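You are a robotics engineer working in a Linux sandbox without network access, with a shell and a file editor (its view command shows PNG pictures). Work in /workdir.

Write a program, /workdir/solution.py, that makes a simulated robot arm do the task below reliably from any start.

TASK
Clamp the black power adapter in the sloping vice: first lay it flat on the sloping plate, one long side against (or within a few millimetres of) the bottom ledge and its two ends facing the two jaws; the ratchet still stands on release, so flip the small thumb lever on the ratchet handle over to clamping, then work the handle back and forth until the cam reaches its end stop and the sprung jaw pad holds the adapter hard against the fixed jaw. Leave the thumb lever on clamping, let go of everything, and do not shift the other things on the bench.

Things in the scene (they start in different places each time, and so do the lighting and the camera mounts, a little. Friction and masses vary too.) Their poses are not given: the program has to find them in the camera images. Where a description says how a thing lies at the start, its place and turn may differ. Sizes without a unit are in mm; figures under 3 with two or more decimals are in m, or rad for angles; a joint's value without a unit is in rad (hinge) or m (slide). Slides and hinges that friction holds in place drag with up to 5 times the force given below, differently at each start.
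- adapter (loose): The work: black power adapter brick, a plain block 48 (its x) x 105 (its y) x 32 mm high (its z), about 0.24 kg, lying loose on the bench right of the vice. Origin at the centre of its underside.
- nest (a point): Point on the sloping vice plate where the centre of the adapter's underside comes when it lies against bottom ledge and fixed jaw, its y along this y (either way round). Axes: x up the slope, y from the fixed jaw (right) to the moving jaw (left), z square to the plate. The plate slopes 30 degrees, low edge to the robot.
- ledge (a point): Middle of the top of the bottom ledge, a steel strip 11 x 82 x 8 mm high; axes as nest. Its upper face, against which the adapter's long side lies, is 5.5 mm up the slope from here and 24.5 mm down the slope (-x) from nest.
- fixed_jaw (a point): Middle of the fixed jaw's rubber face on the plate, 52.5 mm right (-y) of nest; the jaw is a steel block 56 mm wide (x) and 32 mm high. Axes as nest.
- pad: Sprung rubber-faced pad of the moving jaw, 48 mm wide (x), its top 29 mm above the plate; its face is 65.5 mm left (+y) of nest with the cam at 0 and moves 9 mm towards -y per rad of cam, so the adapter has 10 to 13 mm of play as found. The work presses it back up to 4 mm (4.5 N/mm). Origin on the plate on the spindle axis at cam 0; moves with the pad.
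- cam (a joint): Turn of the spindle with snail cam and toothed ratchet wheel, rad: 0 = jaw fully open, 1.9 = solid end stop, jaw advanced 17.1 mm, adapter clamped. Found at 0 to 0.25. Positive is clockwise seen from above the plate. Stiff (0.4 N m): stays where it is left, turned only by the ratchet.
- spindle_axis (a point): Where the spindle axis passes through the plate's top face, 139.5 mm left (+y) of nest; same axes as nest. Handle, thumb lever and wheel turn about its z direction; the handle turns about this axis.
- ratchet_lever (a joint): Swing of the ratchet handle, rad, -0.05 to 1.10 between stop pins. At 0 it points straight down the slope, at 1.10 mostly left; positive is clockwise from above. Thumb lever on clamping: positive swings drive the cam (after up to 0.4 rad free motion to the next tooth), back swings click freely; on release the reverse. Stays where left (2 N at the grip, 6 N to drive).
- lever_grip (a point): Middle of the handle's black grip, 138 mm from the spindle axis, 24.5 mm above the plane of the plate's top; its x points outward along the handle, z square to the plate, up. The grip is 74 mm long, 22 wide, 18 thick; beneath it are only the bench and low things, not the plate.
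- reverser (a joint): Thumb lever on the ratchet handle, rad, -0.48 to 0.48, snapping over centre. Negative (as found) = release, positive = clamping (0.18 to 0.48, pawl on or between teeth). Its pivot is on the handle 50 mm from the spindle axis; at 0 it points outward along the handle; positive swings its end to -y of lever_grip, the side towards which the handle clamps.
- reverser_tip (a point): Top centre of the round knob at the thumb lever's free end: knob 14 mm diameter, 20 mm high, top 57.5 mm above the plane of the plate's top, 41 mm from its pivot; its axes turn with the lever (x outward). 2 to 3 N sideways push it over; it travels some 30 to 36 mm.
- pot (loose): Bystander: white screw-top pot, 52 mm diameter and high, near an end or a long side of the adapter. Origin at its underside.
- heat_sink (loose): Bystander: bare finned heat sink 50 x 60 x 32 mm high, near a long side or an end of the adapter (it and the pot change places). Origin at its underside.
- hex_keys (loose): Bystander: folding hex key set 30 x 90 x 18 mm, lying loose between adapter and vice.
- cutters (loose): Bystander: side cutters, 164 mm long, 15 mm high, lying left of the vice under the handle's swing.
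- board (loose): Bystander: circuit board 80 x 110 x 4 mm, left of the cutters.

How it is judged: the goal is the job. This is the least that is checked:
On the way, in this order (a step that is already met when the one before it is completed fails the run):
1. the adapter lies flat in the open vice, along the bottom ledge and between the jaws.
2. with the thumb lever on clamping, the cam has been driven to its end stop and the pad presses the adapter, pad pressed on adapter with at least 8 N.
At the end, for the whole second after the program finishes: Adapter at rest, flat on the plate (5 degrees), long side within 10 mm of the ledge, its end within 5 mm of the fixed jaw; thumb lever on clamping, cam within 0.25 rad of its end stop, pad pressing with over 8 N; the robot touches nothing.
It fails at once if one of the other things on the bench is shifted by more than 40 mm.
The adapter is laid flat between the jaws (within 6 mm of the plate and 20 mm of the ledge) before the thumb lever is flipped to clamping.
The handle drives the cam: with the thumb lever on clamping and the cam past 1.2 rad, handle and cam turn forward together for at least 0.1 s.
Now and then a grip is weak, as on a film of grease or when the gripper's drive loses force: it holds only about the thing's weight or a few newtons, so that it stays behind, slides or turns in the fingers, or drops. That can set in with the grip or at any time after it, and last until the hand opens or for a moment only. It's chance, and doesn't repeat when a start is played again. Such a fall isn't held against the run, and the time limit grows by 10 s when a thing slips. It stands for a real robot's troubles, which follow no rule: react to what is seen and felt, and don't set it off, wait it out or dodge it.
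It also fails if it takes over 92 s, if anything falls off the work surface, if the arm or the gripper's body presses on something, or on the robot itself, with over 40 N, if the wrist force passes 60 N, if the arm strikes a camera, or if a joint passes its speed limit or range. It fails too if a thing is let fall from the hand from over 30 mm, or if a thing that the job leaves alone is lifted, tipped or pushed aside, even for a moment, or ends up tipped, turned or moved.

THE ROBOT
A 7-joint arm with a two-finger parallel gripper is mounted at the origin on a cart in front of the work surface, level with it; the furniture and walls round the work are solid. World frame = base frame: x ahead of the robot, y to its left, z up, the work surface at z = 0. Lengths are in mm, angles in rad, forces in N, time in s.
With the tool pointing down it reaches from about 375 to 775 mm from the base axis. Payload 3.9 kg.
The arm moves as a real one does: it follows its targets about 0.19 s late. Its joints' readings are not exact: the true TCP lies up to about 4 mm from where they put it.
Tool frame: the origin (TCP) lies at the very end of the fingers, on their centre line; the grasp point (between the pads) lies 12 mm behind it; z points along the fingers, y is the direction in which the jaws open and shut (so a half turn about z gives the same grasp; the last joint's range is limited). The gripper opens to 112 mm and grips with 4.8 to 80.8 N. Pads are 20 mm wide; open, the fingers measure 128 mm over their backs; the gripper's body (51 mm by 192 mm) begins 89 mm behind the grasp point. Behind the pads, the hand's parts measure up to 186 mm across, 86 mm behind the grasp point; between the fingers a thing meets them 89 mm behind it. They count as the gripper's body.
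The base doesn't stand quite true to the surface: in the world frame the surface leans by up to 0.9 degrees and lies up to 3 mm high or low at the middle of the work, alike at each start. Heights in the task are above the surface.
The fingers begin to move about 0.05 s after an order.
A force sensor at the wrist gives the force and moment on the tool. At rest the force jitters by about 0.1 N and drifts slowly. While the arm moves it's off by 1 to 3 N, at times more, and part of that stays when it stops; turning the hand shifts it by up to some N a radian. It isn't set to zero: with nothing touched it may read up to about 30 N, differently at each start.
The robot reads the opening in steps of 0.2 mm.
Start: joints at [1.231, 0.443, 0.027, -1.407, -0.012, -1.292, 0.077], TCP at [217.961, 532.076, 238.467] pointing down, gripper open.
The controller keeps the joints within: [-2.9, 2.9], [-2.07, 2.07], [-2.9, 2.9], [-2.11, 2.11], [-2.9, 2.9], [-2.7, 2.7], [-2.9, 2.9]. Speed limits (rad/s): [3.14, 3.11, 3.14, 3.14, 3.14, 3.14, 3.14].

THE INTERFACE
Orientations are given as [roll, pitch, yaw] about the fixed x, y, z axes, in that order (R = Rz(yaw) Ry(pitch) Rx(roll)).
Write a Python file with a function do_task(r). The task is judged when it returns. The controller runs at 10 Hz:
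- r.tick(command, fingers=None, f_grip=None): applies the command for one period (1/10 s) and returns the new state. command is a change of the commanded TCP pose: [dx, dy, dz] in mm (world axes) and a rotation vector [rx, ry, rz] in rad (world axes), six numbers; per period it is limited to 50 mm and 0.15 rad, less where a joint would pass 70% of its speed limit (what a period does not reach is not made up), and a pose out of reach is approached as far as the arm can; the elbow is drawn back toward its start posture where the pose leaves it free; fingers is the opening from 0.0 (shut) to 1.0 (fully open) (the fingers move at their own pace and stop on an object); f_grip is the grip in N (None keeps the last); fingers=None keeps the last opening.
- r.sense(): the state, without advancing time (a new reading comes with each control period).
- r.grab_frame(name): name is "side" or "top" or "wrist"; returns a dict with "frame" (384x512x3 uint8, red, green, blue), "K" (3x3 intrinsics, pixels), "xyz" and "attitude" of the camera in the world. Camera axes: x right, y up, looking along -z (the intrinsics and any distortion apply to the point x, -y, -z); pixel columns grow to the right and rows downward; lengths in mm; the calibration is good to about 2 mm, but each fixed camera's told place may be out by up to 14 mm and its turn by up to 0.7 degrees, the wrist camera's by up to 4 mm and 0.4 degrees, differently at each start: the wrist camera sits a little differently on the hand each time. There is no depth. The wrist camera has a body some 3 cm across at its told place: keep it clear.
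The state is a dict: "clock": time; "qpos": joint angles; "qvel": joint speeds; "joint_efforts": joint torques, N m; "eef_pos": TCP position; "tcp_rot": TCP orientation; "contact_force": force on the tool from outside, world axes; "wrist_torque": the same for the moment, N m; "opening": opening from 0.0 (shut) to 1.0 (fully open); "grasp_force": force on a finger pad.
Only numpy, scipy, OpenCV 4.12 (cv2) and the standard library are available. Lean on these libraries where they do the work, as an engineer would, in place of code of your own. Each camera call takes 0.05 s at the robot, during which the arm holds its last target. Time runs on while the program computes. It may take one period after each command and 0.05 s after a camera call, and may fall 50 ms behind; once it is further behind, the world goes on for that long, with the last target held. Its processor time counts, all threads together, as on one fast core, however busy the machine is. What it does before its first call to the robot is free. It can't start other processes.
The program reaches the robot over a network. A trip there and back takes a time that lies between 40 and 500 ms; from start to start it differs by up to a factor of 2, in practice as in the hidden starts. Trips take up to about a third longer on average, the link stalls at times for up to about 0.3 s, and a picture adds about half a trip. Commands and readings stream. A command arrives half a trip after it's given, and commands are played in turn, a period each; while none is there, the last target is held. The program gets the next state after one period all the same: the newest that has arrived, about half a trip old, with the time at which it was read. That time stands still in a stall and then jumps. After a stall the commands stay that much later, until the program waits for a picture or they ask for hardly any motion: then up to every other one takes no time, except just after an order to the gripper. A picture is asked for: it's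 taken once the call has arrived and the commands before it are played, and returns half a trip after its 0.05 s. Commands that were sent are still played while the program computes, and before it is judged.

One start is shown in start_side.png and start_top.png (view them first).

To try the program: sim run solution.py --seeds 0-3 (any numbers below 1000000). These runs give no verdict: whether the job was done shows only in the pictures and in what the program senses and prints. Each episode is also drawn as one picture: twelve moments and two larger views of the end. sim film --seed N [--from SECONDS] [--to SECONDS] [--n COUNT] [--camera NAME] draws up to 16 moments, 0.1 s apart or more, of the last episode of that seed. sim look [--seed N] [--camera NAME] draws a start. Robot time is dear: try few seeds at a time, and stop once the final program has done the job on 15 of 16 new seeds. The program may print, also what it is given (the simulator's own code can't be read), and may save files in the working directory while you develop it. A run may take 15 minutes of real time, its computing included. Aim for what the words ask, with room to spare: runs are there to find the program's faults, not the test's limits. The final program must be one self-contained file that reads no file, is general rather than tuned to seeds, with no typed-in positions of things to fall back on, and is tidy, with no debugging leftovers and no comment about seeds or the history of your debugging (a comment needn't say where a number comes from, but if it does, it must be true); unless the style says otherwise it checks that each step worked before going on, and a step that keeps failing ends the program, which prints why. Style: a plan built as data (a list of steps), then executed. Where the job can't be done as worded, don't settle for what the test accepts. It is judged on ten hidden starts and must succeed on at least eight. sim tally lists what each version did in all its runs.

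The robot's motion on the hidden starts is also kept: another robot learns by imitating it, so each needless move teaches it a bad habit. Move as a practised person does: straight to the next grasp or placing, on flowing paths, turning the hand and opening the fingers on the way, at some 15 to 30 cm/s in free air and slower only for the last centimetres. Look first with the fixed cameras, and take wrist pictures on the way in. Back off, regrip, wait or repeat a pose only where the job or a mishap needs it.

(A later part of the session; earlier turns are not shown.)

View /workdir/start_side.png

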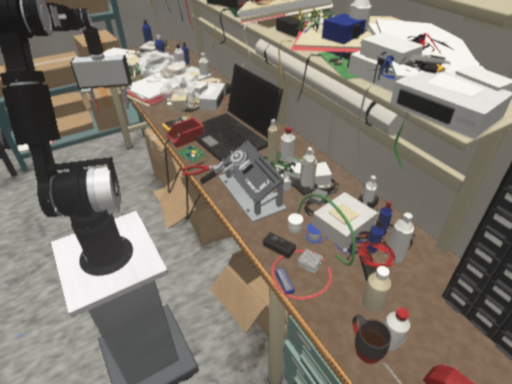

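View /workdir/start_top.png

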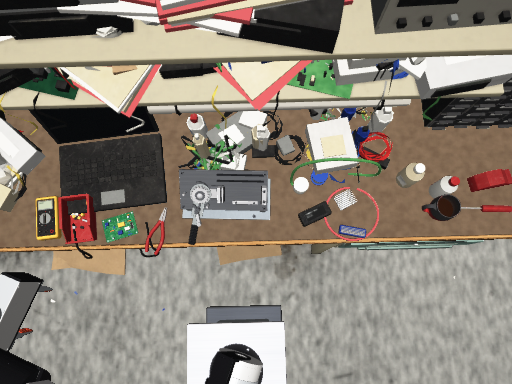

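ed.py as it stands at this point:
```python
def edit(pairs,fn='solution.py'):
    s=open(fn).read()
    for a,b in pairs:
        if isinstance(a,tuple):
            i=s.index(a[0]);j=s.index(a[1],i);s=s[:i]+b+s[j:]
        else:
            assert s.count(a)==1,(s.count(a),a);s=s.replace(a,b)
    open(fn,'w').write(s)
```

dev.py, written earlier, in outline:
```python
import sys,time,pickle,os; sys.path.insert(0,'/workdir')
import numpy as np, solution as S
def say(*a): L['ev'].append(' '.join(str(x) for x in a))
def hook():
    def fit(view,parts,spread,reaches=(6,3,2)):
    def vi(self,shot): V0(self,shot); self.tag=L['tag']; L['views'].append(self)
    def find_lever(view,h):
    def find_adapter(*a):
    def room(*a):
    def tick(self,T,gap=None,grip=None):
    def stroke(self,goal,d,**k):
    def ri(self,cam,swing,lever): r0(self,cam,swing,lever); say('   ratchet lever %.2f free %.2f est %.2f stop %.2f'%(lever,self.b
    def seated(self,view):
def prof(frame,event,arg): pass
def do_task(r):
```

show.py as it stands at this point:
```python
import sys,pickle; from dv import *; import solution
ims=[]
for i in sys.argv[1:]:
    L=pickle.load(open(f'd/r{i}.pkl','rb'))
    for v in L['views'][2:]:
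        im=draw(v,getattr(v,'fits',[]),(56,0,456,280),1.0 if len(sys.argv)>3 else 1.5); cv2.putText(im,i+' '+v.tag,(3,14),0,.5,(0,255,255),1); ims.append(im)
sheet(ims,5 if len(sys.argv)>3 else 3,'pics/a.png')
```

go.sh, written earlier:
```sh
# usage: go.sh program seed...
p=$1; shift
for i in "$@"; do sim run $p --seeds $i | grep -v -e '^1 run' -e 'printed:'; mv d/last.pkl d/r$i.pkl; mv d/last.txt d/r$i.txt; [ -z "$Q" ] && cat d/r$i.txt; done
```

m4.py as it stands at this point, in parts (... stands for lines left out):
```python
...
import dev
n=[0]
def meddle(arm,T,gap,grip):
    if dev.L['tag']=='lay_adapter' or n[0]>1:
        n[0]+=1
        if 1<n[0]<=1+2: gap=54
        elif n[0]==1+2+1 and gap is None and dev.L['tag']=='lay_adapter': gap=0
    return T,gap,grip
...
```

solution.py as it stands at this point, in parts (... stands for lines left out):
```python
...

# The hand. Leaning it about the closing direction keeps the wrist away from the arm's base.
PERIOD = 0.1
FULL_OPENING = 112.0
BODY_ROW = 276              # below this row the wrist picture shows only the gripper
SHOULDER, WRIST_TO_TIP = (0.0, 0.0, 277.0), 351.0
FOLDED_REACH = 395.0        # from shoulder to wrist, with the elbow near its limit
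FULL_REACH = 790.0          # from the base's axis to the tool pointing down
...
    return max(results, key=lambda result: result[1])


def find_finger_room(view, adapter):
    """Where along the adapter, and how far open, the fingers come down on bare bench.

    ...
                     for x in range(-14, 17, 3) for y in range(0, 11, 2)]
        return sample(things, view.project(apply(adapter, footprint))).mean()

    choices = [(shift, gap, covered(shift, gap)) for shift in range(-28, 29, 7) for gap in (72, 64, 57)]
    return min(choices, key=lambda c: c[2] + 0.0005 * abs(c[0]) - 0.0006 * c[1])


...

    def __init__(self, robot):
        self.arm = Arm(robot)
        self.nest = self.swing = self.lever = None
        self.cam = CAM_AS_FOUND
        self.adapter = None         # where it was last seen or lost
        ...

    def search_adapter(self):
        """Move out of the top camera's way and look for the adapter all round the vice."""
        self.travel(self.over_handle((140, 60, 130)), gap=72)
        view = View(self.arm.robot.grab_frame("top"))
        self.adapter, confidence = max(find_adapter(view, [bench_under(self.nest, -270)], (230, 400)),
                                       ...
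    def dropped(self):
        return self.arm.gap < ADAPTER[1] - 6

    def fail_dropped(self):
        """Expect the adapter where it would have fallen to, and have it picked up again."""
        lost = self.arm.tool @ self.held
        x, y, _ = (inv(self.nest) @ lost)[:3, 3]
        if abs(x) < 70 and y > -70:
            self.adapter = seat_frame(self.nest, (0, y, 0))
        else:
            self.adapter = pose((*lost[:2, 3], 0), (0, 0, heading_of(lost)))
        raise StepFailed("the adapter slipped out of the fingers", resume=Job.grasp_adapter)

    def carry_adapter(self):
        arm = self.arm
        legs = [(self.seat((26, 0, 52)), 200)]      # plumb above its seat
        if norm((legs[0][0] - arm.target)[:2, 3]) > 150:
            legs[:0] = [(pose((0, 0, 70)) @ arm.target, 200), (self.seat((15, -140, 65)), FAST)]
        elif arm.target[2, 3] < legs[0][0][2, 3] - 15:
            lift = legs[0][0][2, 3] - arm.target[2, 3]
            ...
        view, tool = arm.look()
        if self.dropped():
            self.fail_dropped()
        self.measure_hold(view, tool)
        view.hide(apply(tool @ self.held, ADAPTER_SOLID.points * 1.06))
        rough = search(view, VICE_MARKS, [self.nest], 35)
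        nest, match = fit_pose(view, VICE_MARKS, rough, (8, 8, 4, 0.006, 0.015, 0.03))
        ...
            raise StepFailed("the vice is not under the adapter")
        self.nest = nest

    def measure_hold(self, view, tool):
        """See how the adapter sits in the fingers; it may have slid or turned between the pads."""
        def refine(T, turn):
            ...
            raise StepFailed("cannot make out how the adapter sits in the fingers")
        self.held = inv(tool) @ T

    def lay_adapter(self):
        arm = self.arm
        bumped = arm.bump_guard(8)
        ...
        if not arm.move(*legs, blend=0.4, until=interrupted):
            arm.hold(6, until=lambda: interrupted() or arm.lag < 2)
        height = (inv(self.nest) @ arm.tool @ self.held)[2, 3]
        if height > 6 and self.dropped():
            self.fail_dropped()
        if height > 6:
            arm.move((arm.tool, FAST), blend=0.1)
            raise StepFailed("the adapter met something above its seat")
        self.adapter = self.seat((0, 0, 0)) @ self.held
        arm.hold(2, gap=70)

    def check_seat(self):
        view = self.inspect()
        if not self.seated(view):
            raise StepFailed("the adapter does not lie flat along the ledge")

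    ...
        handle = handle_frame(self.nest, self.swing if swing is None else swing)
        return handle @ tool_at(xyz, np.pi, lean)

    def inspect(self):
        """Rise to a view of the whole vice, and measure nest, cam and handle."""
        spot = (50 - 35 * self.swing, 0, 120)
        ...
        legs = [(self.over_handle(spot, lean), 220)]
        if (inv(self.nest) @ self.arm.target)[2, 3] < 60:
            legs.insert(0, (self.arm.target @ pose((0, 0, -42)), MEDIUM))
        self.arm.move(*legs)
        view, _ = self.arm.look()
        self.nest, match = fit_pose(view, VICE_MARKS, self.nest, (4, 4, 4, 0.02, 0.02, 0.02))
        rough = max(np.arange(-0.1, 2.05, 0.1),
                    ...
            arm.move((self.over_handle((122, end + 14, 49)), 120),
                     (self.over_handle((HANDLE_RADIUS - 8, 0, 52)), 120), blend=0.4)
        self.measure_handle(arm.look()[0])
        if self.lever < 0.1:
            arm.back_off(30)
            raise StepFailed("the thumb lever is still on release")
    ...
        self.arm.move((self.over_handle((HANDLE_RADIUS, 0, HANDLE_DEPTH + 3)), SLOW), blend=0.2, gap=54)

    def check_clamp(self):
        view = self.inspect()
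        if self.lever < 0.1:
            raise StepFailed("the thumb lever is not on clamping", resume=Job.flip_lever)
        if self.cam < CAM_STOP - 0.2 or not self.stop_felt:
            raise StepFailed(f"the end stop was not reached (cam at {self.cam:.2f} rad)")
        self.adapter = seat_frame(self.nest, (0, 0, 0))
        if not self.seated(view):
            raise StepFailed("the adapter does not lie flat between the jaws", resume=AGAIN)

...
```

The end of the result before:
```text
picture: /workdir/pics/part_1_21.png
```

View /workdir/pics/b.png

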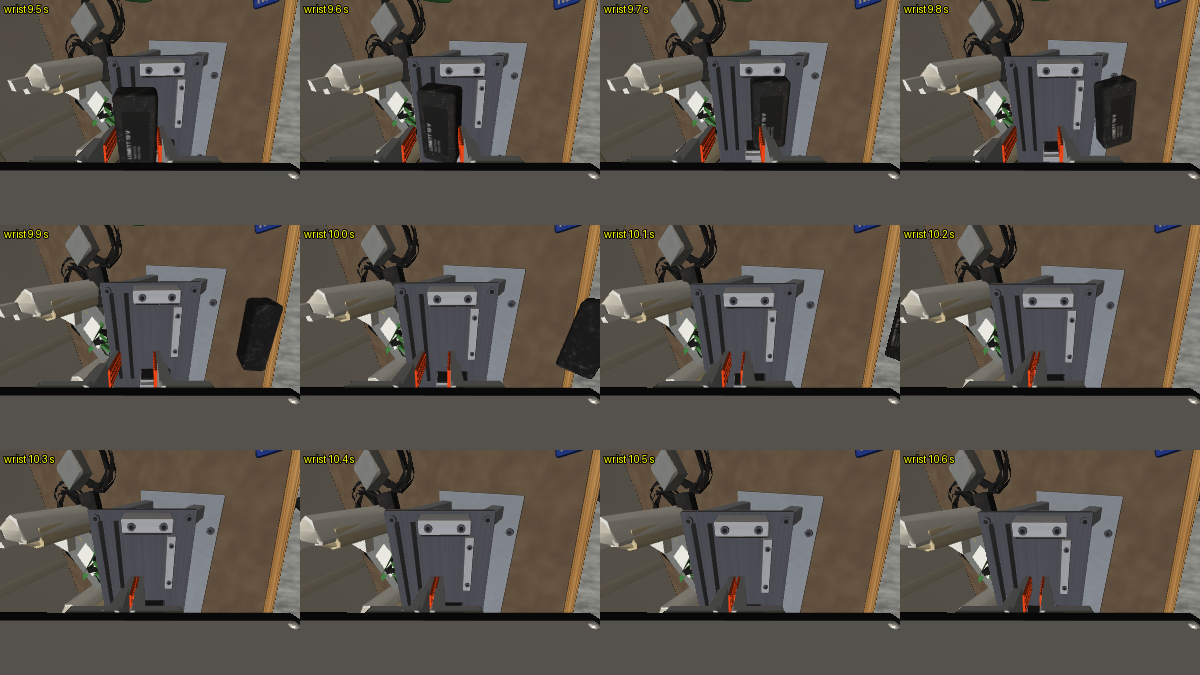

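```bash
cd /workdir; python3 - <<'E'
from ed import edit
edit([
("self.seat((26, 0, 52)), 200)]      # plumb above its seat","self.seat((34, 0, 46)), 200)]      # just over the jaws, plumb above its seat"),
("self.seat((15, -140, 65))","self.seat((25, -140, 60))"),
("self.travel(self.over_handle((140, 60, 130)), gap=72)","self.travel(self.home, gap=72)"),
("        self.nest = self.swing","        self.home = self.arm.tool\n        self.nest = self.swing"),
("""        if self.lever < 0.1:
            arm.back""","""        if self.lever < 0.05:
            arm.back"""),
("if self.lever < 0.1:","if self.lever < 0.05:"),
])
E
cat > m6.py <<'E'
import sys; sys.path.insert(0,'/workdir')
import dev, solution as S, numpy as np
n=[0];off=[None]
def meddle(arm,T,gap,grip):
    job=dev.L['job']
    if dev.L['tag']=='lay_adapter' and n[0]<100:
        n[0]+=1
        T=S.seat_frame(job.nest,(6,-12,34))@S.inv(job.held)
        T[:3,3]=arm.target[:3,3]+0.4*(T-arm.target)[:3,3]
        if n[0] in (11,12): gap=56
        if n[0]>12: gap=0
    elif n[0]: n[0]=100
    return T,gap,grip
dev.L['meddle']=meddle
do_task=dev.do_task
E
Q=1 bash go.sh m6.py 23; Q=1 bash go.sh m4.py 24;  for i in 23 24; do grep -v -e stroke -e lever -e GRIP -e JAW -e survey d/r$i.txt; done; python3 show.py 23 24 24
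```

View /workdir/pics/a.png

```text
seed 23: ran (35.2 s, 0.51 s of it while the program computed)
  peaks (forces smoothed over 0.04 s; joint_speed as a share of its limit): {'wrist_N': 29.5, 'joint_speed': 0.39}
    lay it against the ledge: the adapter met something above its seat
    lay it against the ledge: the adapter met something above its seat
    Adapter clamped, cam seen at 1.85 rad.
seed 23 drawn, picture: /workdir/pics/film_49_23.png
seed 24: ran (39.83 s, 0.68 s of it while the program computed)
  peaks (forces smoothed over 0.04 s; joint_speed as a share of its limit): {'wrist_N': 21.67, 'joint_speed': 0.34}
    lay it against the ledge: the adapter slipped out of the fingers
    carry it over the vice: the adapter slipped out of the fingers
    Adapter clamped, cam seen at 1.87 rad.
seed 24 drawn, picture: /workdir/pics/film_50_24.png
   patch [ 523.57 -375.12    5.04] 0.98
   fit grasp_adapter ADAPTER_SOLID [ 3.53  0.43  1.09 -0.03  0.    2.25] [1.]
   patch [ 531.77 -362.65    1.09] 0.88
   room (0, 72, np.float32(0.0))
6.4 grasp_adapter dF 15.0 q4 -1.75 nest [572.26 -33.04 106.  ] swing 0.550 cam 0.12 lag [-0.6   0.82 -1.75]
   fit carry_adapter ADAPTER_SOLID [ 0.89 -0.13  0.8   0.07 -0.01  0.04] [0.94]
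   fit carry_adapter VICE_MARKS [-0.24  1.33  0.42  1.19 -1.42  1.1 ] [0.98]
9.2 carry_adapter dF 19.3 q4 -2.01 nest [565.06 -31.28 106.24] swing 0.550 cam 0.12 lag [ 0.47 -1.64  5.02]
   FAILED the adapter met something above its seat
10.9 lay_adapter dF 2.6 q4 -2.09 nest [565.06 -31.28 106.24] swing 0.550 cam 0.12 lag [ 0.53 -0.18  0.77]
   fit carry_adapter ADAPTER_SOLID [-1.29  0.99  5.85  0.03 -0.01  0.06] [0.57]
   fit carry_adapter ADAPTER_SOLID [-3.69  0.84 -0.69  0.01  3.64  0.11] [0.45]
   fit carry_adapter ADAPTER_SOLID [-5.85 -0.13 -2.67  0.02  2.55  0.07] [0.44]
   fit carry_adapter ADAPTER_SOLID [-1.01  1.03  0.53  0.    4.02  0.15] [0.56]
   fit carry_adapter ADAPTER_SOLID [ 1.43  1.06  1.58 -0.01 -1.4   0.15] [0.54]
   fit carry_adapter VICE_MARKS [ 0.28  0.21  1.3   0.38 -0.33  0.02] [0.99]
12.0 carry_adapter dF 3.4 q4 -2.09 nest [564.65 -31.02 107.49] swing 0.550 cam 0.12 lag [-1.91 -0.1  -0.52]
   FAILED the adapter met something above its seat
13.4 lay_adapter dF 29.6 q4 -2.08 nest [564.65 -31.02 107.49] swing 0.550 cam 0.12 lag [-0.03  1.46 -7.74]
   fit carry_adapter ADAPTER_SOLID [-6.9  -1.04 -8.56 -0.04 -0.04  0.09] [0.91]
   fit carry_adapter VICE_MARKS [-0.01  1.   -0.03  0.08 -0.05  0.02] [0.99]
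14.6 carry_adapter dF 30.8 q4 -2.08 nest [564.69 -31.   107.47] swing 0.550 cam 0.12 lag [ 0.01  0.57 -0.22]
16.2 lay_adapter dF 2.5 q4 -2.08 nest [564.69 -31.   107.47] swing 0.550 cam 0.12 lag [0.41 0.27 1.07]
   fit check_seat VICE_MARKS [ 0.44  1.42 -0.07 -1.02  0.28  0.21] [0.91]
   fit check_seat ADAPTER_SOLID [-0.34 -1.21 -0.83 -1.73 -1.02  0.07] [0.81]
   seated True [-4.87 -1.63 -0.69] [-1.46  0.   -0.13]
18.1 check_seat dF 2.3 q4 -2.09 nest [565.28 -29.65 107.67] swing 0.550 cam 0.17 lag [-0.67 -3.44 -1.1 ]
22.7 take_handle dF 1.2 q4 -1.92 nest [565.28 -29.65 107.67] swing 0.561 cam 0.17 lag [0.04 0.17 0.8 ]
31.5 work_handle dF 19.8 q4 -1.96 nest [565.28 -29.65 107.67] swing 1.035 cam 0.17 lag [-12.08  -2.9  -10.08]
32.2 let_go dF 20.3 q4 -1.97 nest [565.28 -29.65 107.67] swing 1.035 cam 0.17 lag [ 3.18  0.92 -0.76]
   fit check_clamp VICE_MARKS [ 0.25 -0.19  0.59 -0.02 -0.32 -0.04] [0.92]
   fit check_clamp ADAPTER_SOLID [-3.93 -1.27 -1.74 -0.86 -0.27 -0.  ] [0.95]
   seated True [-3.93 -1.27 -1.74] [-0.86 -0.27 -0.  ]
33.8 check_clamp dF 2.5 q4 -2.00 nest [565.16 -29.82 108.3 ] swing 1.036 cam 1.85 lag [0.11 2.45 1.5 ]
   patch [ 514.82 -360.1     3.9 ] 0.97
   fit grasp_adapter ADAPTER_SOLID [ 1.96 -1.84  0.76 -0.04 -0.02 -0.48] [1.]
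   patch [ 529.39 -377.33    0.76] 0.93
   room (0, 72, np.float32(0.0))
6.5 grasp_adapter dF 3.2 q4 -1.76 nest [561.53 -73.32 106.  ] swing 0.300 cam 0.12 lag [-0.78  1.09 -2.66]
   fit carry_adapter ADAPTER_SOLID [  0.78   0.2  -10.01  -0.03   0.03  -0.06] [0.58]
   fit carry_adapter ADAPTER_SOLID [ 0.39  0.19 -4.23 -0.02 -5.96  0.06] [0.73]
   fit carry_adapter ADAPTER_SOLID [-0.06  0.2  -4.11 -0.02  0.91  0.04] [0.73]
   fit carry_adapter ADAPTER_SOLID [ 3.33  0.19 -3.92 -0.02 -5.89  0.06] [0.75]
   fit carry_adapter ADAPTER_SOLID [  3.79   0.16  -3.96  -0.03 -12.73   0.08] [0.91]
   fit carry_adapter VICE_MARKS [-0.47 -0.31  1.79  0.56 -1.54  0.47] [0.83]
9.2 carry_adapter dF 4.6 q4 -1.96 nest [559.05 -70.88 107.31] swing 0.300 cam 0.12 lag [ 0.33 -1.81  1.83]
   FAILED the adapter slipped out of the fingers
10.0 lay_adapter dF 3.3 q4 -2.02 nest [559.05 -70.88 107.31] swing 0.300 cam 0.12 lag [ 7.65 -2.12 20.72]
   fit grasp_adapter ADAPTER_SOLID [-4.37  4.95 12.53 -0.   -0.05 -2.01] [0.26]
   fit grasp_adapter ADAPTER_SOLID [-0.12  0.58  2.34 -5.04 -6.49  4.51] [0.31]
   fit grasp_adapter ADAPTER_SOLID [-2.38  0.64 -0.88  0.04 -0.01 -5.54] [0.86]
   patch [558.96 -61.31 106.39] 0.59
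12.9 grasp_adapter dF 2.8 q4 -2.09 nest [559.05 -70.88 107.31] swing 0.300 cam 0.12 lag [0.01 0.28 0.84]
   FAILED the adapter slipped out of the fingers
13.8 carry_adapter dF 4.8 q4 -2.03 nest [559.05 -70.88 107.31] swing 0.300 cam 0.12 lag [ -2.83   2.4  -30.69]
   fit grasp_adapter ADAPTER_SOLID [ 0.67  2.49  8.74 -0.   -0.03 -2.29] [0.25]
   fit grasp_adapter ADAPTER_SOLID [  1.84 -11.54  -8.13 -21.84  -3.08  -3.34] [0.25]
   fit grasp_adapter ADAPTER_SOLID [-3.09  0.59 -1.1   0.04 -0.01 -5.57] [0.73]
   fit grasp_adapter ADAPTER_SOLID [-2.5  -1.26 -1.48 -2.8   1.84 -0.1 ] [0.82]
   patch [559.27 -65.   106.26] 0.49
16.9 grasp_adapter dF 2.5 q4 -2.08 nest [559.05 -70.88 107.31] swing 0.300 cam 0.12 lag [0.03 0.28 0.9 ]
   fit carry_adapter ADAPTER_SOLID [ 0.27  0.06  0.41 -0.01 -0.04  0.14] [0.89]
   fit carry_adapter VICE_MARKS [ 0.13  0.26  0.28  0.17 -0.15  0.05] [0.95]
18.1 carry_adapter dF 6.3 q4 -2.02 nest [559.01 -70.62 107.62] swing 0.300 cam 0.12 lag [ 0.02  0.05 -1.59]
19.8 lay_adapter dF 1.9 q4 -2.02 nest [559.01 -70.62 107.62] swing 0.300 cam 0.12 lag [0.31 0.31 0.91]
   fit check_seat VICE_MARKS [ 0.95  2.93  0.06 -0.86  0.25  0.2 ] [0.9]
   fit check_seat ADAPTER_SOLID [-0.9  -0.62 -1.24 -0.9  -0.96  0.13] [0.79]
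   seated True [-3.92 -1.54 -1.25] [-0.66 -0.1  -0.07]
22.0 check_seat dF 1.6 q4 -2.10 nest [559.71 -67.67 108.19] swing 0.297 cam 0.02 lag [ 1.03 -1.83  0.48]
26.5 take_handle dF 1.6 q4 -1.99 nest [559.71 -67.67 108.19] swing 0.309 cam 0.02 lag [-0.73  0.02  0.5 ]
36.1 work_handle dF 15.7 q4 -2.02 nest [559.71 -67.67 108.19] swing 1.033 cam 0.02 lag [-12.32  -4.51  -9.28]
36.7 let_go dF 16.2 q4 -2.03 nest [559.71 -67.67 108.19] swing 1.033 cam 0.02 lag [13.75  6.26  3.02]
   fit check_clamp VICE_MARKS [ 0.64 -0.68  0.88 -0.27 -0.34  0.05] [0.92]
   fit check_clamp ADAPTER_SOLID [-3.74 -1.25 -1.32 -0.74 -0.08  0.04] [0.95]
   seated True [-3.74 -1.25 -1.32] [-0.74 -0.08  0.04]
38.4 check_clamp dF 3.2 q4 -2.04 nest [559.81 -68.33 109.28] swing 1.035 cam 1.87 lag [1.1  2.94 2.4 ]
```

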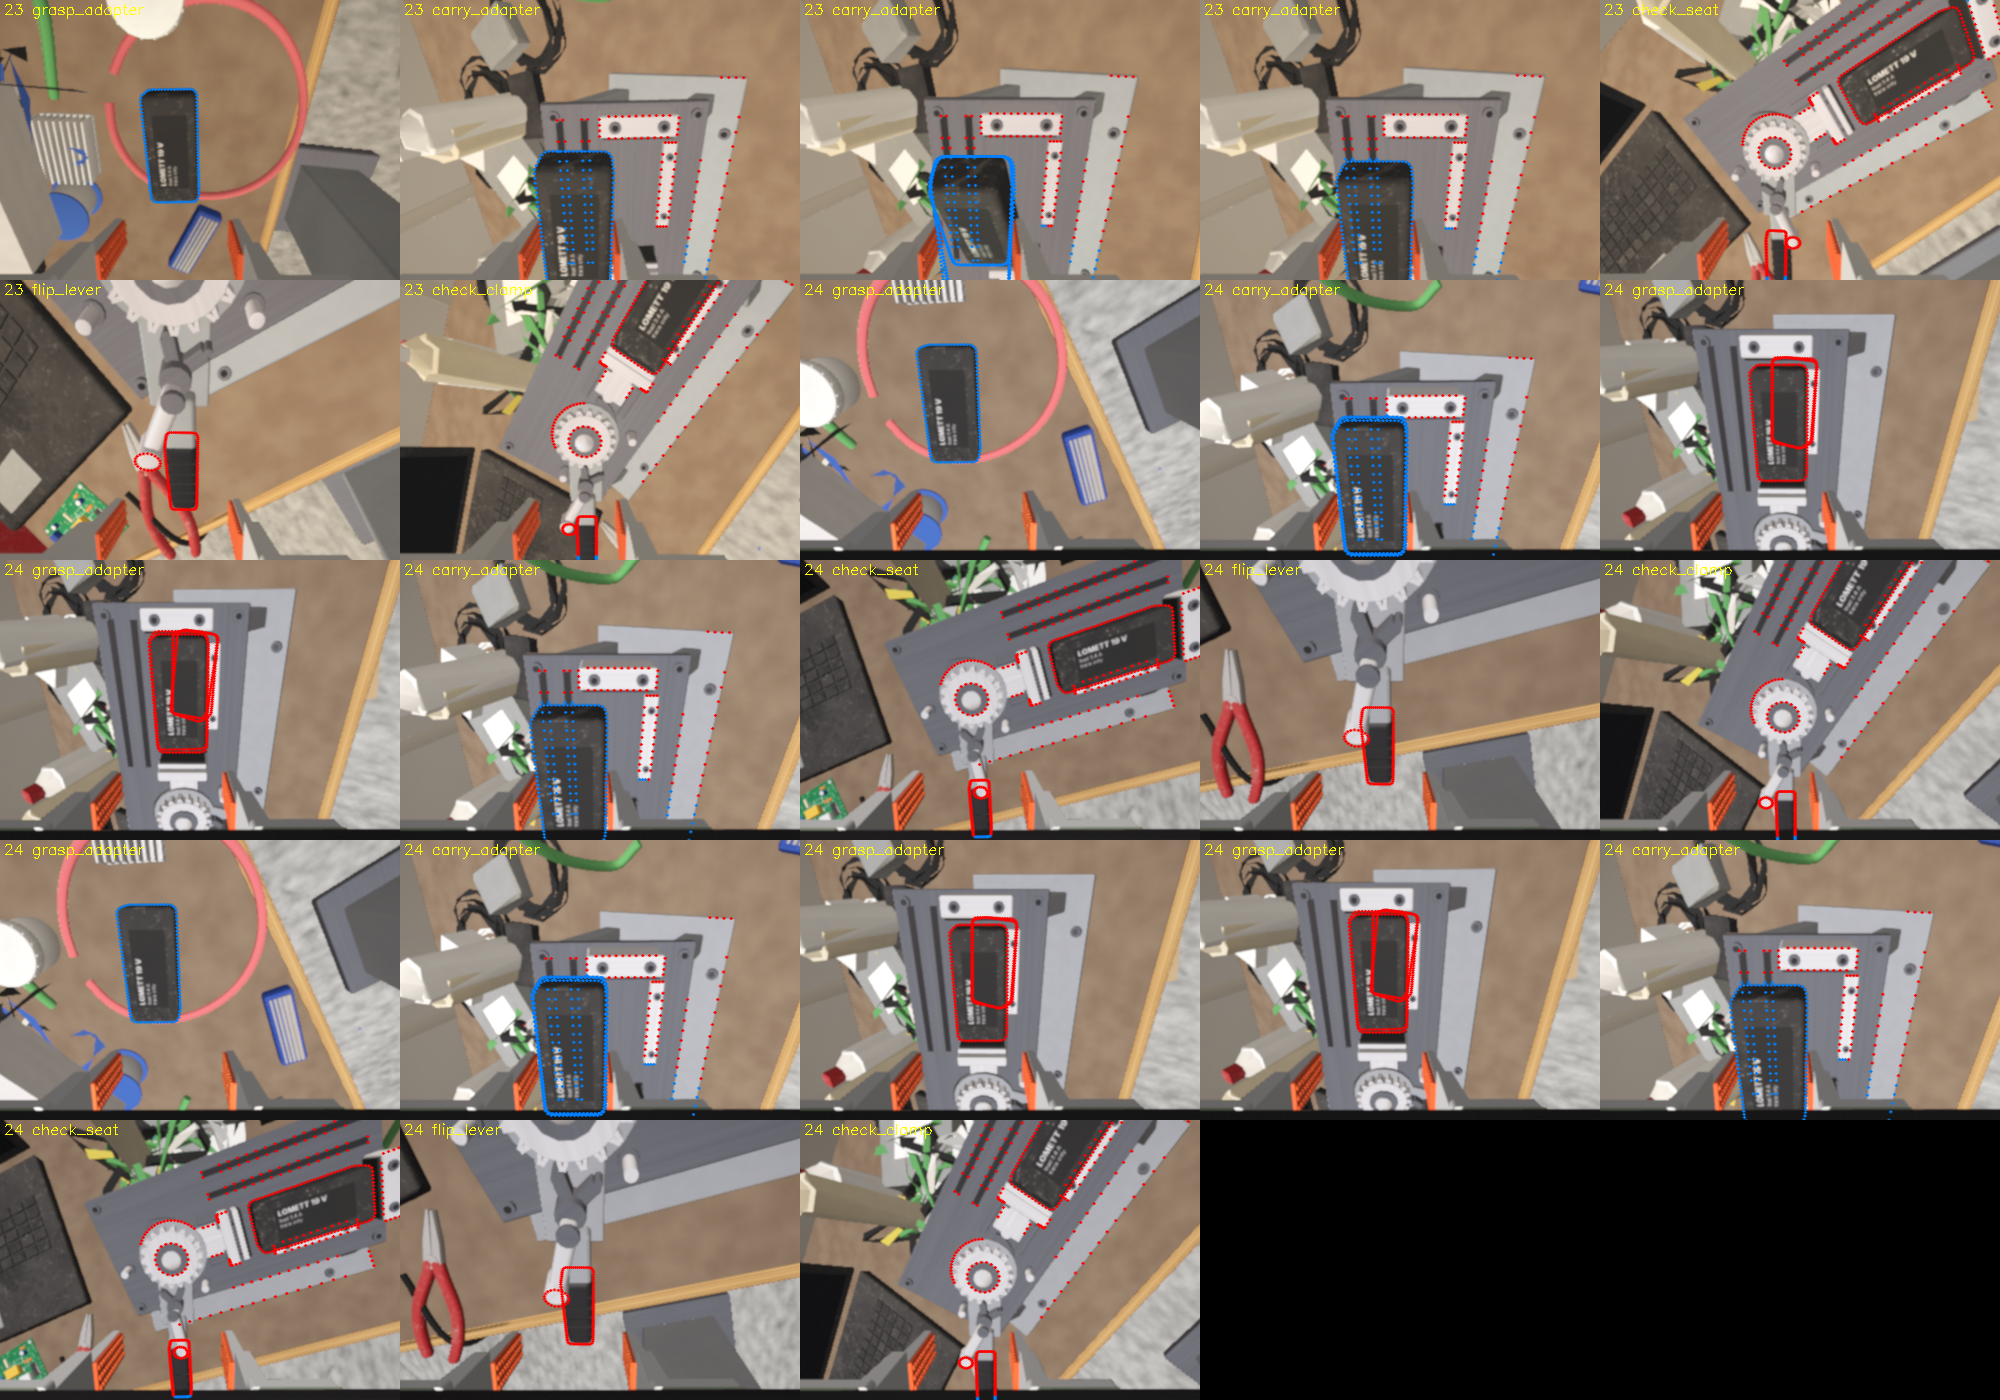

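```bash
cd /workdir; python3 - <<'E'
from ed import edit
edit([
(("    def measure_hold","    def lay_adapter"),""),
("        self.measure_hold(view, tool)\n","""        T, match = find_held_adapter(view, tool @ self.held)
        if match < 0.4:
            raise StepFailed("cannot make out how the adapter sits in the fingers")
        self.held = inv(tool) @ T
"""),
("def find_finger_room",'''def find_held_adapter(view, expected):
    """The adapter between the pads, where it may have slid or turned: (pose, share matching)."""
    def refine(T, turn):
        return fit_pose(view, ADAPTER_SOLID, T, (4, 0.7, 4, 0.003, turn, 0.003))

    def slipped(turn):
        pivot = pose((0, 0, 24))
        slides = [expected @ pivot @ pose((x, 0, z), (0, turn, 0)) @ inv(pivot)
                  for x, z in product(range(-18, 19, 3), range(-15, 1, 5))]
        return refine(max(slides, key=lambda T: edge_score(view, ADAPTER_SOLID, T)), 0.08)

    T, match = refine(expected, 0.003)
    if match < 0.85:
        other, other_match = max(map(slipped, np.arange(-3, 4) * 0.15), key=lambda result: result[1])
        if other_match > match + 0.1:
            return other, other_match
    return T, match


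def find_finger_room'''),
(("    def fail_dropped","    def carry_adapter"),'''    def fail_dropped(self):
        """Expect the adapter where it would have fallen to, and go back to look at it there."""
        lost = self.arm.tool @ self.held
        x, y, _ = (inv(self.nest) @ lost)[:3, 3]
        if abs(x) < 70 and y > -70:
            self.adapter = self.seat((0, 0, 0)) @ self.held
            raise StepFailed("the adapter slipped out over the vice", resume=Job.check_seat)
        self.adapter = pose((*lost[:2, 3], 0), (0, 0, heading_of(lost)))
        raise StepFailed("the adapter slipped out of the fingers", resume=Job.grasp_adapter)

'''),
("""        if height > 6 and self.dropped():
            self.fail_dropped()
        if height > 6:
            arm.move((arm.tool, FAST), blend=0.1)
""","""        if height > 6:
            arm.move((arm.tool, FAST), blend=0.1)
            if self.dropped():
                self.fail_dropped()
"""),
("arm.hold(2, gap=70)","arm.hold(2, gap=WIDE_GAP)"),
("""        view = self.inspect()
        if not self.seated(view):
            raise StepFailed("the adapter does not lie flat along the ledge")
""","""        expected = self.adapter
        if not self.seated(self.inspect(WIDE_GAP)):
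            self.adapter = expected
            raise StepFailed("the adapter does not lie flat along the ledge")
"""),
("    def inspect(self):","    def inspect(self, gap):"),
("        self.arm.move(*legs)\n","        self.arm.move(*legs, gap=gap)\n"),
("        view = self.inspect()\n","        view = self.inspect(HANDLE_CLEAR_GAP)\n"),
("""        if self.cam < CAM_STOP - 0.2 or not self.stop_felt:
""","""        if self.cam < CAM_STOP - 0.2 or not self.stop_felt:
            if self.stop_felt and self.effort:
                self.effort += 3        # what felt like the stop was only stiffness
"""),
("FULL_OPENING = 112.0\n","FULL_OPENING = 112.0\nWIDE_GAP, HANDLE_CLEAR_GAP = 72.0, 54.0     # finger gaps to pass over adapter or knob, and handle\n"),
("for gap in (72, 64, 57)]","\n               for gap in (WIDE_GAP, 64, 57)]"),
("range(-28, 29, 7) \n","range(-28, 29, 7)\n"),
])
s=open('solution.py').read().replace("gap=72","gap=WIDE_GAP").replace("gap=54","gap=HANDLE_CLEAR_GAP");open('solution.py','w').write(s)
E
cat > t9.py <<'E'
import pickle,glob,time; from solution import *
np.set_printoptions(precision=2,suppress=True,linewidth=200)
for fn in ['d/r24.pkl','d/r23.pkl','d/r13.pkl']:
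    L=pickle.load(open(fn,'rb'))
    for v in [v for v in L['views'] if v.tag=='carry_adapter']:
        s=pickle.load(open('d/s0.pkl','rb'));m=inv(pose_from_rpy(s['s']['eef_pos'],s['s']['tcp_rot']))@View(s['wrist']).camera
        v0=L['views'][1];v0.rgb=v0.rgb.astype(np.float32);E,_=find_mount_error(v0,v0.camera@inv(m));tool=v.camera@inv(E)@inv(m)
        v.clear[1:276,1:-1]=1
        for side in(-1,1): v.hide(apply(tool,[(x,side*(24+y),z) for z,h,b in((2,11,9),(-58,12,16),(-90,20,45)) for x in(-h,h) for y in(-2,b)]))
        ex=tool@inv(GRASP);t=time.process_time();T,mt=find_held_adapter(v,ex);e=inv(ex)@T;print(fn,e[:3,3],rotvec_of(e)*57,round(mt,2),round(time.process_time()-t,2))
E
python3 t9.py; sed -n '/^class Job/,$p' solution.py; awk 'length>105' solution.py
```

```text
d/r24.pkl [ 3.34  0.19 -7.47] [-0.01  1.3   0.06] 0.75 0.18
d/r24.pkl [ 0.52  0.06 -0.33] [-0.01 -0.04  0.14] 0.89 0.01
d/r23.pkl [ 1.81 -0.12  2.52] [ 0.07 -0.01  0.04] 0.94 0.01
d/r23.pkl [-0.56  1.36  5.57] [ 0.02 -0.03  0.16] 0.53 0.18
d/r23.pkl [-6.46 -0.19 -0.39] [-0.04 -0.05  0.15] 0.93 0.01
d/r13.pkl [ 0.71 -0.   -0.08] [ 0.08 -0.01  0.06] 0.73 0.17
class Job:
    """What is known about the scene, and the actions of the plan. Each checks its own result."""

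    def __init__(self, robot):
        self.arm = Arm(robot)
        self.home = self.arm.tool
        self.nest = self.swing = self.lever = None
        self.cam = CAM_AS_FOUND
        self.adapter = None         # where it was last seen or lost
        self.held = None            # its pose in the tool frame
        self.disturbed = False      # whether it has left the place where it was found
        self.hand_swing = None      # the commanded handle angle
        self.flips = 0
        self.effort = None          # the finger force it takes to drive the cam
        self.stop_felt = False

    def survey(self):
        view = View(self.arm.robot.grab_frame("top"))
        self.nest, match = find_vice(view)
        if match < 0.6:
            raise StepFailed("the vice is not in the top picture")
        self.swing = find_swing(view, self.nest)
        self.adapter, confidence = find_adapter(view, [bench_under(self.nest, -370)], (230, 300))
        if confidence < 0.5:
            raise StepFailed("the adapter is not in the top picture")
        if self.arm.calibrate_camera() < 0.6:
            raise StepFailed("the finger pads are not in the wrist picture")

    # The adapter

    def grasp_adapter(self):
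        arm = self.arm
        self.face_adapter()
        above = self.adapter @ pose((-35, 0, 80)) @ GRASP
        if (inv(self.nest) @ above)[1, 3] > -190:
            above[2, 3] = max(above[2, 3], self.nest[2, 3] + 70)    # fallen close to the vice
        self.travel(above, gap=WIDE_GAP)
        view, _ = arm.look()
        self.locate_adapter(view)
        on_bench = self.adapter[2, 3] < 30
        shift, gap, covered = find_finger_room(view, self.adapter) if on_bench else (0, 66, 0)
        if self.disturbed and covered > 0.08:
            raise StepFailed("there is no room for the fingers beside the adapter")
        near, down = (self.adapter @ pose((shift, 0, z)) @ GRASP for z in (28, 0))
        if arm.move((near, MEDIUM), (down, SLOW), gap=gap, until=arm.bump_guard(10)):
            arm.back_off(40)
            raise StepFailed("the fingers met something beside the adapter")
        self.disturbed = True
        arm.hold(12, gap=0, grip=ADAPTER_GRIP, until=lambda: arm.finger_force > ADAPTER_GRIP * 0.7)
        if abs(arm.gap - ADAPTER[1]) > 4 or arm.finger_force < ADAPTER_GRIP * 0.7:
            reason = f"no firm grip across the adapter ({arm.gap:.0f} mm, {arm.finger_force:.0f} N)"
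            arm.hold(3, gap=gap)
            arm.back_off(40)
            raise StepFailed(reason)
        x, _, z = (inv(arm.tool) @ self.adapter)[:3, 3]
        self.held = pose((x, 0, z), rotvec_of(inv(GRASP)))     # the pads centre and square it

    def face_adapter(self):
        """Of the adapter's two ends, turn its x to the one further out and further right."""
        wanted = unit(self.adapter[:3, 3]) - self.nest[:3, 1]
        if self.adapter[:3, 0] @ wanted < 0:
            self.adapter = self.adapter @ HALF_TURN

    def travel(self, goal, gap):
        """Move the empty hand; on a long way, arc over the vice and round the arm's base."""
        start = self.arm.target
        legs = [(goal, FAST)]
        if norm((goal - start)[:2, 3]) > 130:
            via = start[:3, 3] + 0.65 * (goal - start)[:3, 3]
            via[:2] *= max(1, 450 / norm(via[:2]))
            via[2] = self.nest[2, 3] + 115
            heading = heading_of(start) + 0.65 * (heading_of(goal) - heading_of(start))
            legs.insert(0, (tool_at(via, heading, 0.65 * ADAPTER_LEAN), FAST))
        self.arm.move(*legs, blend=0.7, gap=gap)

    def locate_adapter(self, view):
        """Find the adapter under the hand: on the bench or, after a mishap, on the vice."""
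        bench = bench_under(self.adapter)
        if self.disturbed:
            T, confidence = find_adapter(view, [bench, self.nest], (160, 160))
        else:
            T, confidence = find_adapter(view, [bench], (100, 100))
        if confidence < 0.35:
            raise StepFailed("the adapter is not under the hand", resume=Job.search_adapter)
        if not self.disturbed:
            self.nest[:2, 3] += (T - self.adapter)[:2, 3]       # the top camera's error
        self.adapter = T
        self.face_adapter()

    def search_adapter(self):
        """Move out of the top camera's way and look for the adapter all round the vice."""
        self.travel(self.home, gap=WIDE_GAP)
        view = View(self.arm.robot.grab_frame("top"))
        self.adapter, confidence = max(find_adapter(view, [bench_under(self.nest, -270)], (230, 400)),
                                       find_adapter(view, [self.nest], (100, 130)),
                                       key=lambda result: result[1])
        if confidence < 0.55:
            raise StepFailed("the adapter is nowhere to be seen lying flat")

    def seat(self, offset):
        """Tool pose that holds the adapter at an offset from midway between the jaws."""
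        midway = (PLAY_AT_OPEN - PAD_PER_RAD * self.cam) / 2
        return seat_frame(self.nest, np.add(offset, (0, midway, 0))) @ inv(self.held)

    def dropped(self):
        return self.arm.gap < ADAPTER[1] - 6

    def fail_dropped(self):
        """Expect the adapter where it would have fallen to, and go back to look at it there."""
        lost = self.arm.tool @ self.held
        x, y, _ = (inv(self.nest) @ lost)[:3, 3]
        if abs(x) < 70 and y > -70:
            self.adapter = self.seat((0, 0, 0)) @ self.held
            raise StepFailed("the adapter slipped out over the vice", resume=Job.check_seat)
        self.adapter = pose((*lost[:2, 3], 0), (0, 0, heading_of(lost)))
        raise StepFailed("the adapter slipped out of the fingers", resume=Job.grasp_adapter)

    def carry_adapter(self):
        arm = self.arm
        legs = [(self.seat((34, 0, 46)), 200)]      # just over the jaws, plumb above its seat
        if norm((legs[0][0] - arm.target)[:2, 3]) > 150:
            legs[:0] = [(pose((0, 0, 70)) @ arm.target, 200), (self.seat((25, -140, 60)), FAST)]
        elif arm.target[2, 3] < legs[0][0][2, 3] - 15:
            lift = legs[0][0][2, 3] - arm.target[2, 3]
            legs[:0] = [(pose((0, 0, lift)) @ arm.target, MEDIUM)]
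        if arm.move(*legs, blend=0.6, until=self.dropped):
            self.fail_dropped()
        view, tool = arm.look()
        if self.dropped():
            self.fail_dropped()
        T, match = find_held_adapter(view, tool @ self.held)
        if match < 0.4:
            raise StepFailed("cannot make out how the adapter sits in the fingers")
        self.held = inv(tool) @ T
        view.hide(apply(tool @ self.held, ADAPTER_SOLID.points * 1.06))
        rough = search(view, VICE_MARKS, [self.nest], 35)
        nest, match = fit_pose(view, VICE_MARKS, rough, (8, 8, 4, 0.006, 0.015, 0.03))
        if match < 0.6:
            raise StepFailed("the vice is not under the adapter")
        self.nest = nest

    def lay_adapter(self):
        arm = self.arm
        bumped = arm.bump_guard(8)

        def interrupted():
            return bumped() or self.dropped()

        legs = (self.seat((8, 0, 15)), 110), (self.seat((3, 0, 4)), 45), (self.seat((0, 0, -0.5)), 20)
        if not arm.move(*legs, blend=0.4, until=interrupted):
            arm.hold(6, until=lambda: interrupted() or arm.lag < 2)
        height = (inv(self.nest) @ arm.tool @ self.held)[2, 3]
        if height > 6:
            arm.move((arm.tool, FAST), blend=0.1)
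            if self.dropped():
                self.fail_dropped()
            raise StepFailed("the adapter met something above its seat")
        self.adapter = self.seat((0, 0, 0)) @ self.held
        arm.hold(2, gap=WIDE_GAP)

    def check_seat(self):
        expected = self.adapter
        if not self.seated(self.inspect(WIDE_GAP)):
            self.adapter = expected
            raise StepFailed("the adapter does not lie flat along the ledge")

    def seated(self, view):
        self.adapter, match = fit_pose(view, ADAPTER_SOLID, self.adapter, (4, 3, 2, 0.02, 0.02, 0.04))
        error = inv(seat_frame(self.nest, (0, 0, 0))) @ self.adapter
        along, across, up = error[:3, 3]
        return (match > 0.55 and -PLAY_AT_OPEN - 3 < along < 4 and abs(across) < 4.5 and abs(up) < 4
                and norm(rotvec_of(error)) < 0.08)

    # The ratchet

    def over_handle(self, xyz, lean=HANDLE_LEAN, swing=None):
        """Tool pose in the handle's frame, fingers to either side, camera towards the spindle."""
        handle = handle_frame(self.nest, self.swing if swing is None else swing)
        return handle @ tool_at(xyz, np.pi, lean)

    def inspect(self, gap):
        """Rise to a view of the whole vice, and measure nest, cam and handle."""
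        spot = (50 - 35 * self.swing, 0, 120)
        lean = least_lean(handle_frame(self.nest, self.swing), spot, np.pi)
        legs = [(self.over_handle(spot, lean), 220)]
        if (inv(self.nest) @ self.arm.target)[2, 3] < 60:
            legs.insert(0, (self.arm.target @ pose((0, 0, -42)), MEDIUM))
        self.arm.move(*legs, gap=gap)
        view, _ = self.arm.look()
        self.nest, match = fit_pose(view, VICE_MARKS, self.nest, (4, 4, 4, 0.02, 0.02, 0.02))
        rough = max(np.arange(-0.1, 2.05, 0.1),
                    key=lambda cam: edge_score(view, JAW_MARKS, jaw_frame(self.nest, cam)))
        x, (jaw_match,) = fit(view, lambda x: [(JAW_MARKS, jaw_frame(self.nest, rough + x[0]))],
                              [0.2], (3, 2))
        self.cam = np.clip(rough + x[0], 0, CAM_STOP)
        if match < 0.6 or jaw_match < 0.4:
            raise StepFailed("cannot make out the vice and its moving jaw", resume=AGAIN)
        self.measure_handle(view)
        return view

    def measure_handle(self, view):
        def grip(swing):
            return handle_frame(self.nest, swing)

        rough = max(self.swing + np.arange(-0.25, 0.26, 0.01),
                    key=lambda swing: edge_score(view, GRIP_SOLID, grip(swing)))
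        x, (match,) = fit(view, lambda x: [(GRIP_SOLID, grip(rough + x[0]))], [0.02], (3, 2))
        if match > 0.3:
            self.swing = rough + x[0]
        self.lever = find_lever(view, handle_frame(self.nest, self.swing))

    def flip_lever(self):
        """Straddle the knob, sweep it across with one finger, and slide out over the grip."""
        arm = self.arm
        end = -38 - 6 * self.flips
        self.flips += 1
        legs = ((self.over_handle((92, 0, 80)), MEDIUM), (self.over_handle((92, 2, 46)), 90),
                (self.over_handle((92, end, 46)), SLOW))
        if arm.move(*legs, blend=0.4, gap=WIDE_GAP, grip=10, until=arm.bump_guard(18)):
            arm.back_off(35)
        else:
            arm.hold(1)
            arm.move((self.over_handle((122, end + 14, 49)), 120),
                     (self.over_handle((HANDLE_RADIUS - 8, 0, 52)), 120), blend=0.4)
        self.measure_handle(arm.look()[0])
        if self.lever < 0.05:
            arm.back_off(30)
            raise StepFailed("the thumb lever is still on release")

    def take_handle(self):
        arm = self.arm
        legs = [(self.over_handle((HANDLE_RADIUS, 0, HANDLE_DEPTH)), 70)]
        if norm((legs[0][0] - arm.target)[:3, 3]) > 50:
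            legs.insert(0, (self.over_handle((HANDLE_RADIUS - 8, 0, 60)), MEDIUM))
        if arm.move(*legs, blend=0.4, gap=HANDLE_CLEAR_GAP, until=arm.bump_guard(12)):
            arm.back_off(35)
            self.measure_handle(arm.look()[0])
            raise StepFailed("a finger landed on the handle")
        if not arm.hold(10, gap=HANDLE_GAP, grip=HANDLE_GRIP, until=lambda: arm.gap < HANDLE_GAP + 4):
            arm.back_off(45, gap=HANDLE_CLEAR_GAP)
            raise StepFailed("the fingers do not close round the handle")
        self.hand_swing = self.swing

    def felt_swing(self, direction):
        """The handle's angle, from the position of a hand that pushes it in a direction."""
        x, y, _ = (inv(handle_frame(self.nest, 0)) @ self.arm.tool)[:3, 3]
        lead = (self.arm.gap / 2 - 11) / HANDLE_RADIUS + HANDLE_FLEX * self.arm.finger_force
        return -np.arctan2(y, x) - direction * lead

    def stroke(self, goal, direction, beyond=-0.03):
        """Swing briskly to `goal`, then gently on until the handle itself is `beyond` it.

        The arm gives under load, so only the felt angle tells how far the handle has come.
        Returns True if the handle stayed behind: it resisted, or pushed the fingers apart.
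        """
        arm = self.arm
        limit = min(self.effort + 4, HANDLE_GRIP) if self.effort else HANDLE_GRIP - 3
        angles = [self.hand_swing, goal, goal + 0.35 * direction]
        knots = np.r_[0, np.cumsum(np.abs(np.diff(angles)) / (0.95, 0.14))]
        for angle in glide(lambda times: np.interp(times, knots, angles), knots[-1], 0.4):
            self.hand_swing = angle
            arm.tick(self.over_handle((HANDLE_RADIUS, 0, HANDLE_DEPTH), swing=angle),
                     HANDLE_GAP, limit + 3)
            self.swing = self.felt_swing(direction)
            if arm.finger_force > limit or arm.gap > HANDLE_GAP + 5:
                self.stop_felt = direction > 0 and arm.finger_force > limit
                return True
            if direction * (self.swing - goal) > beyond:
                return False
        return True

    def work_handle(self):
        """Swing the handle back and forth until it will go no further."""
        ratchet = Ratchet(self.cam, self.swing, self.lever)
        self.stop_felt = False
        for _ in range(8):
            if ratchet.stop < STOP_SWING + TOOTH / 2:
                if self.stroke(ratchet.stop - 0.02, 1, beyond=0.055):
                    return
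                ratchet.stop += TOOTH       # the count was a tooth ahead
            elif ratchet.bite < SWING_HIGH - 0.12:
                if self.stroke(SWING_HIGH, 1):
                    return
                self.effort = self.arm.finger_force
            ratchet.bite = max(ratchet.bite, self.swing)
            if self.stroke(ratchet.swing_back(), -1):
                return

    def let_go(self):
        """Open, and take the hand back to where the handle is, so that it stops pushing."""
        self.arm.move((self.over_handle((HANDLE_RADIUS, 0, HANDLE_DEPTH + 3)), SLOW), blend=0.2, gap=HANDLE_CLEAR_GAP)

    def check_clamp(self):
        view = self.inspect(HANDLE_CLEAR_GAP)
        if self.lever < 0.05:
            raise StepFailed("the thumb lever is not on clamping", resume=Job.flip_lever)
        if self.cam < CAM_STOP - 0.2 or not self.stop_felt:
            if self.stop_felt and self.effort:
                self.effort += 3        # what felt like the stop was only stiffness
            raise StepFailed(f"the end stop was not reached (cam at {self.cam:.2f} rad)")
        self.adapter = seat_frame(self.nest, (0, 0, 0))
        if not self.seated(view):
            raise StepFailed("the adapter does not lie flat between the jaws", resume=AGAIN)


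# ------------------------------------------------------------------------------------ the plan

Step = namedtuple("Step", "name action on_failure mishap_only", defaults=[AGAIN, False])

PLAN = [
    Step("find the vice and the adapter", Job.survey),
    Step("search for the adapter", Job.search_adapter, mishap_only=True),
    Step("grasp the adapter", Job.grasp_adapter),
    Step("carry it over the vice", Job.carry_adapter),
    Step("lay it against the ledge", Job.lay_adapter, on_failure=Job.carry_adapter),
    Step("check its seat", Job.check_seat, on_failure=Job.grasp_adapter),
    Step("flip the thumb lever", Job.flip_lever),
    Step("take the handle", Job.take_handle),
    Step("work the handle", Job.work_handle),
    Step("let go", Job.let_go),
    Step("check the clamping", Job.check_clamp, on_failure=Job.take_handle),
]


def do_task(r):
    cv2.setNumThreads(1)
    job = Job(r)
    actions = [step.action for step in PLAN]
    failures = Counter()
    index, resumed = 0, False
    while index < len(PLAN):
        step = PLAN[index]
        try:
            if resumed or not step.mishap_only:
                step.action(job)
            index, resumed = index + 1, False
        except StepFailed as failure:
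            failures[step.name] += 1
            print(f"{step.name}: {failure}")
            if failures[step.name] >= TRIES:
                print(f"Giving up: '{step.name}' failed {TRIES} times.")
                return
            resume = failure.resume or step.on_failure
            index, resumed = index if resume is AGAIN else actions.index(resume), True
    print(f"Adapter clamped, cam seen at {job.cam:.2f} rad.")
        self.arm.move((self.over_handle((HANDLE_RADIUS, 0, HANDLE_DEPTH + 3)), SLOW), blend=0.2, gap=HANDLE_CLEAR_GAP)
```

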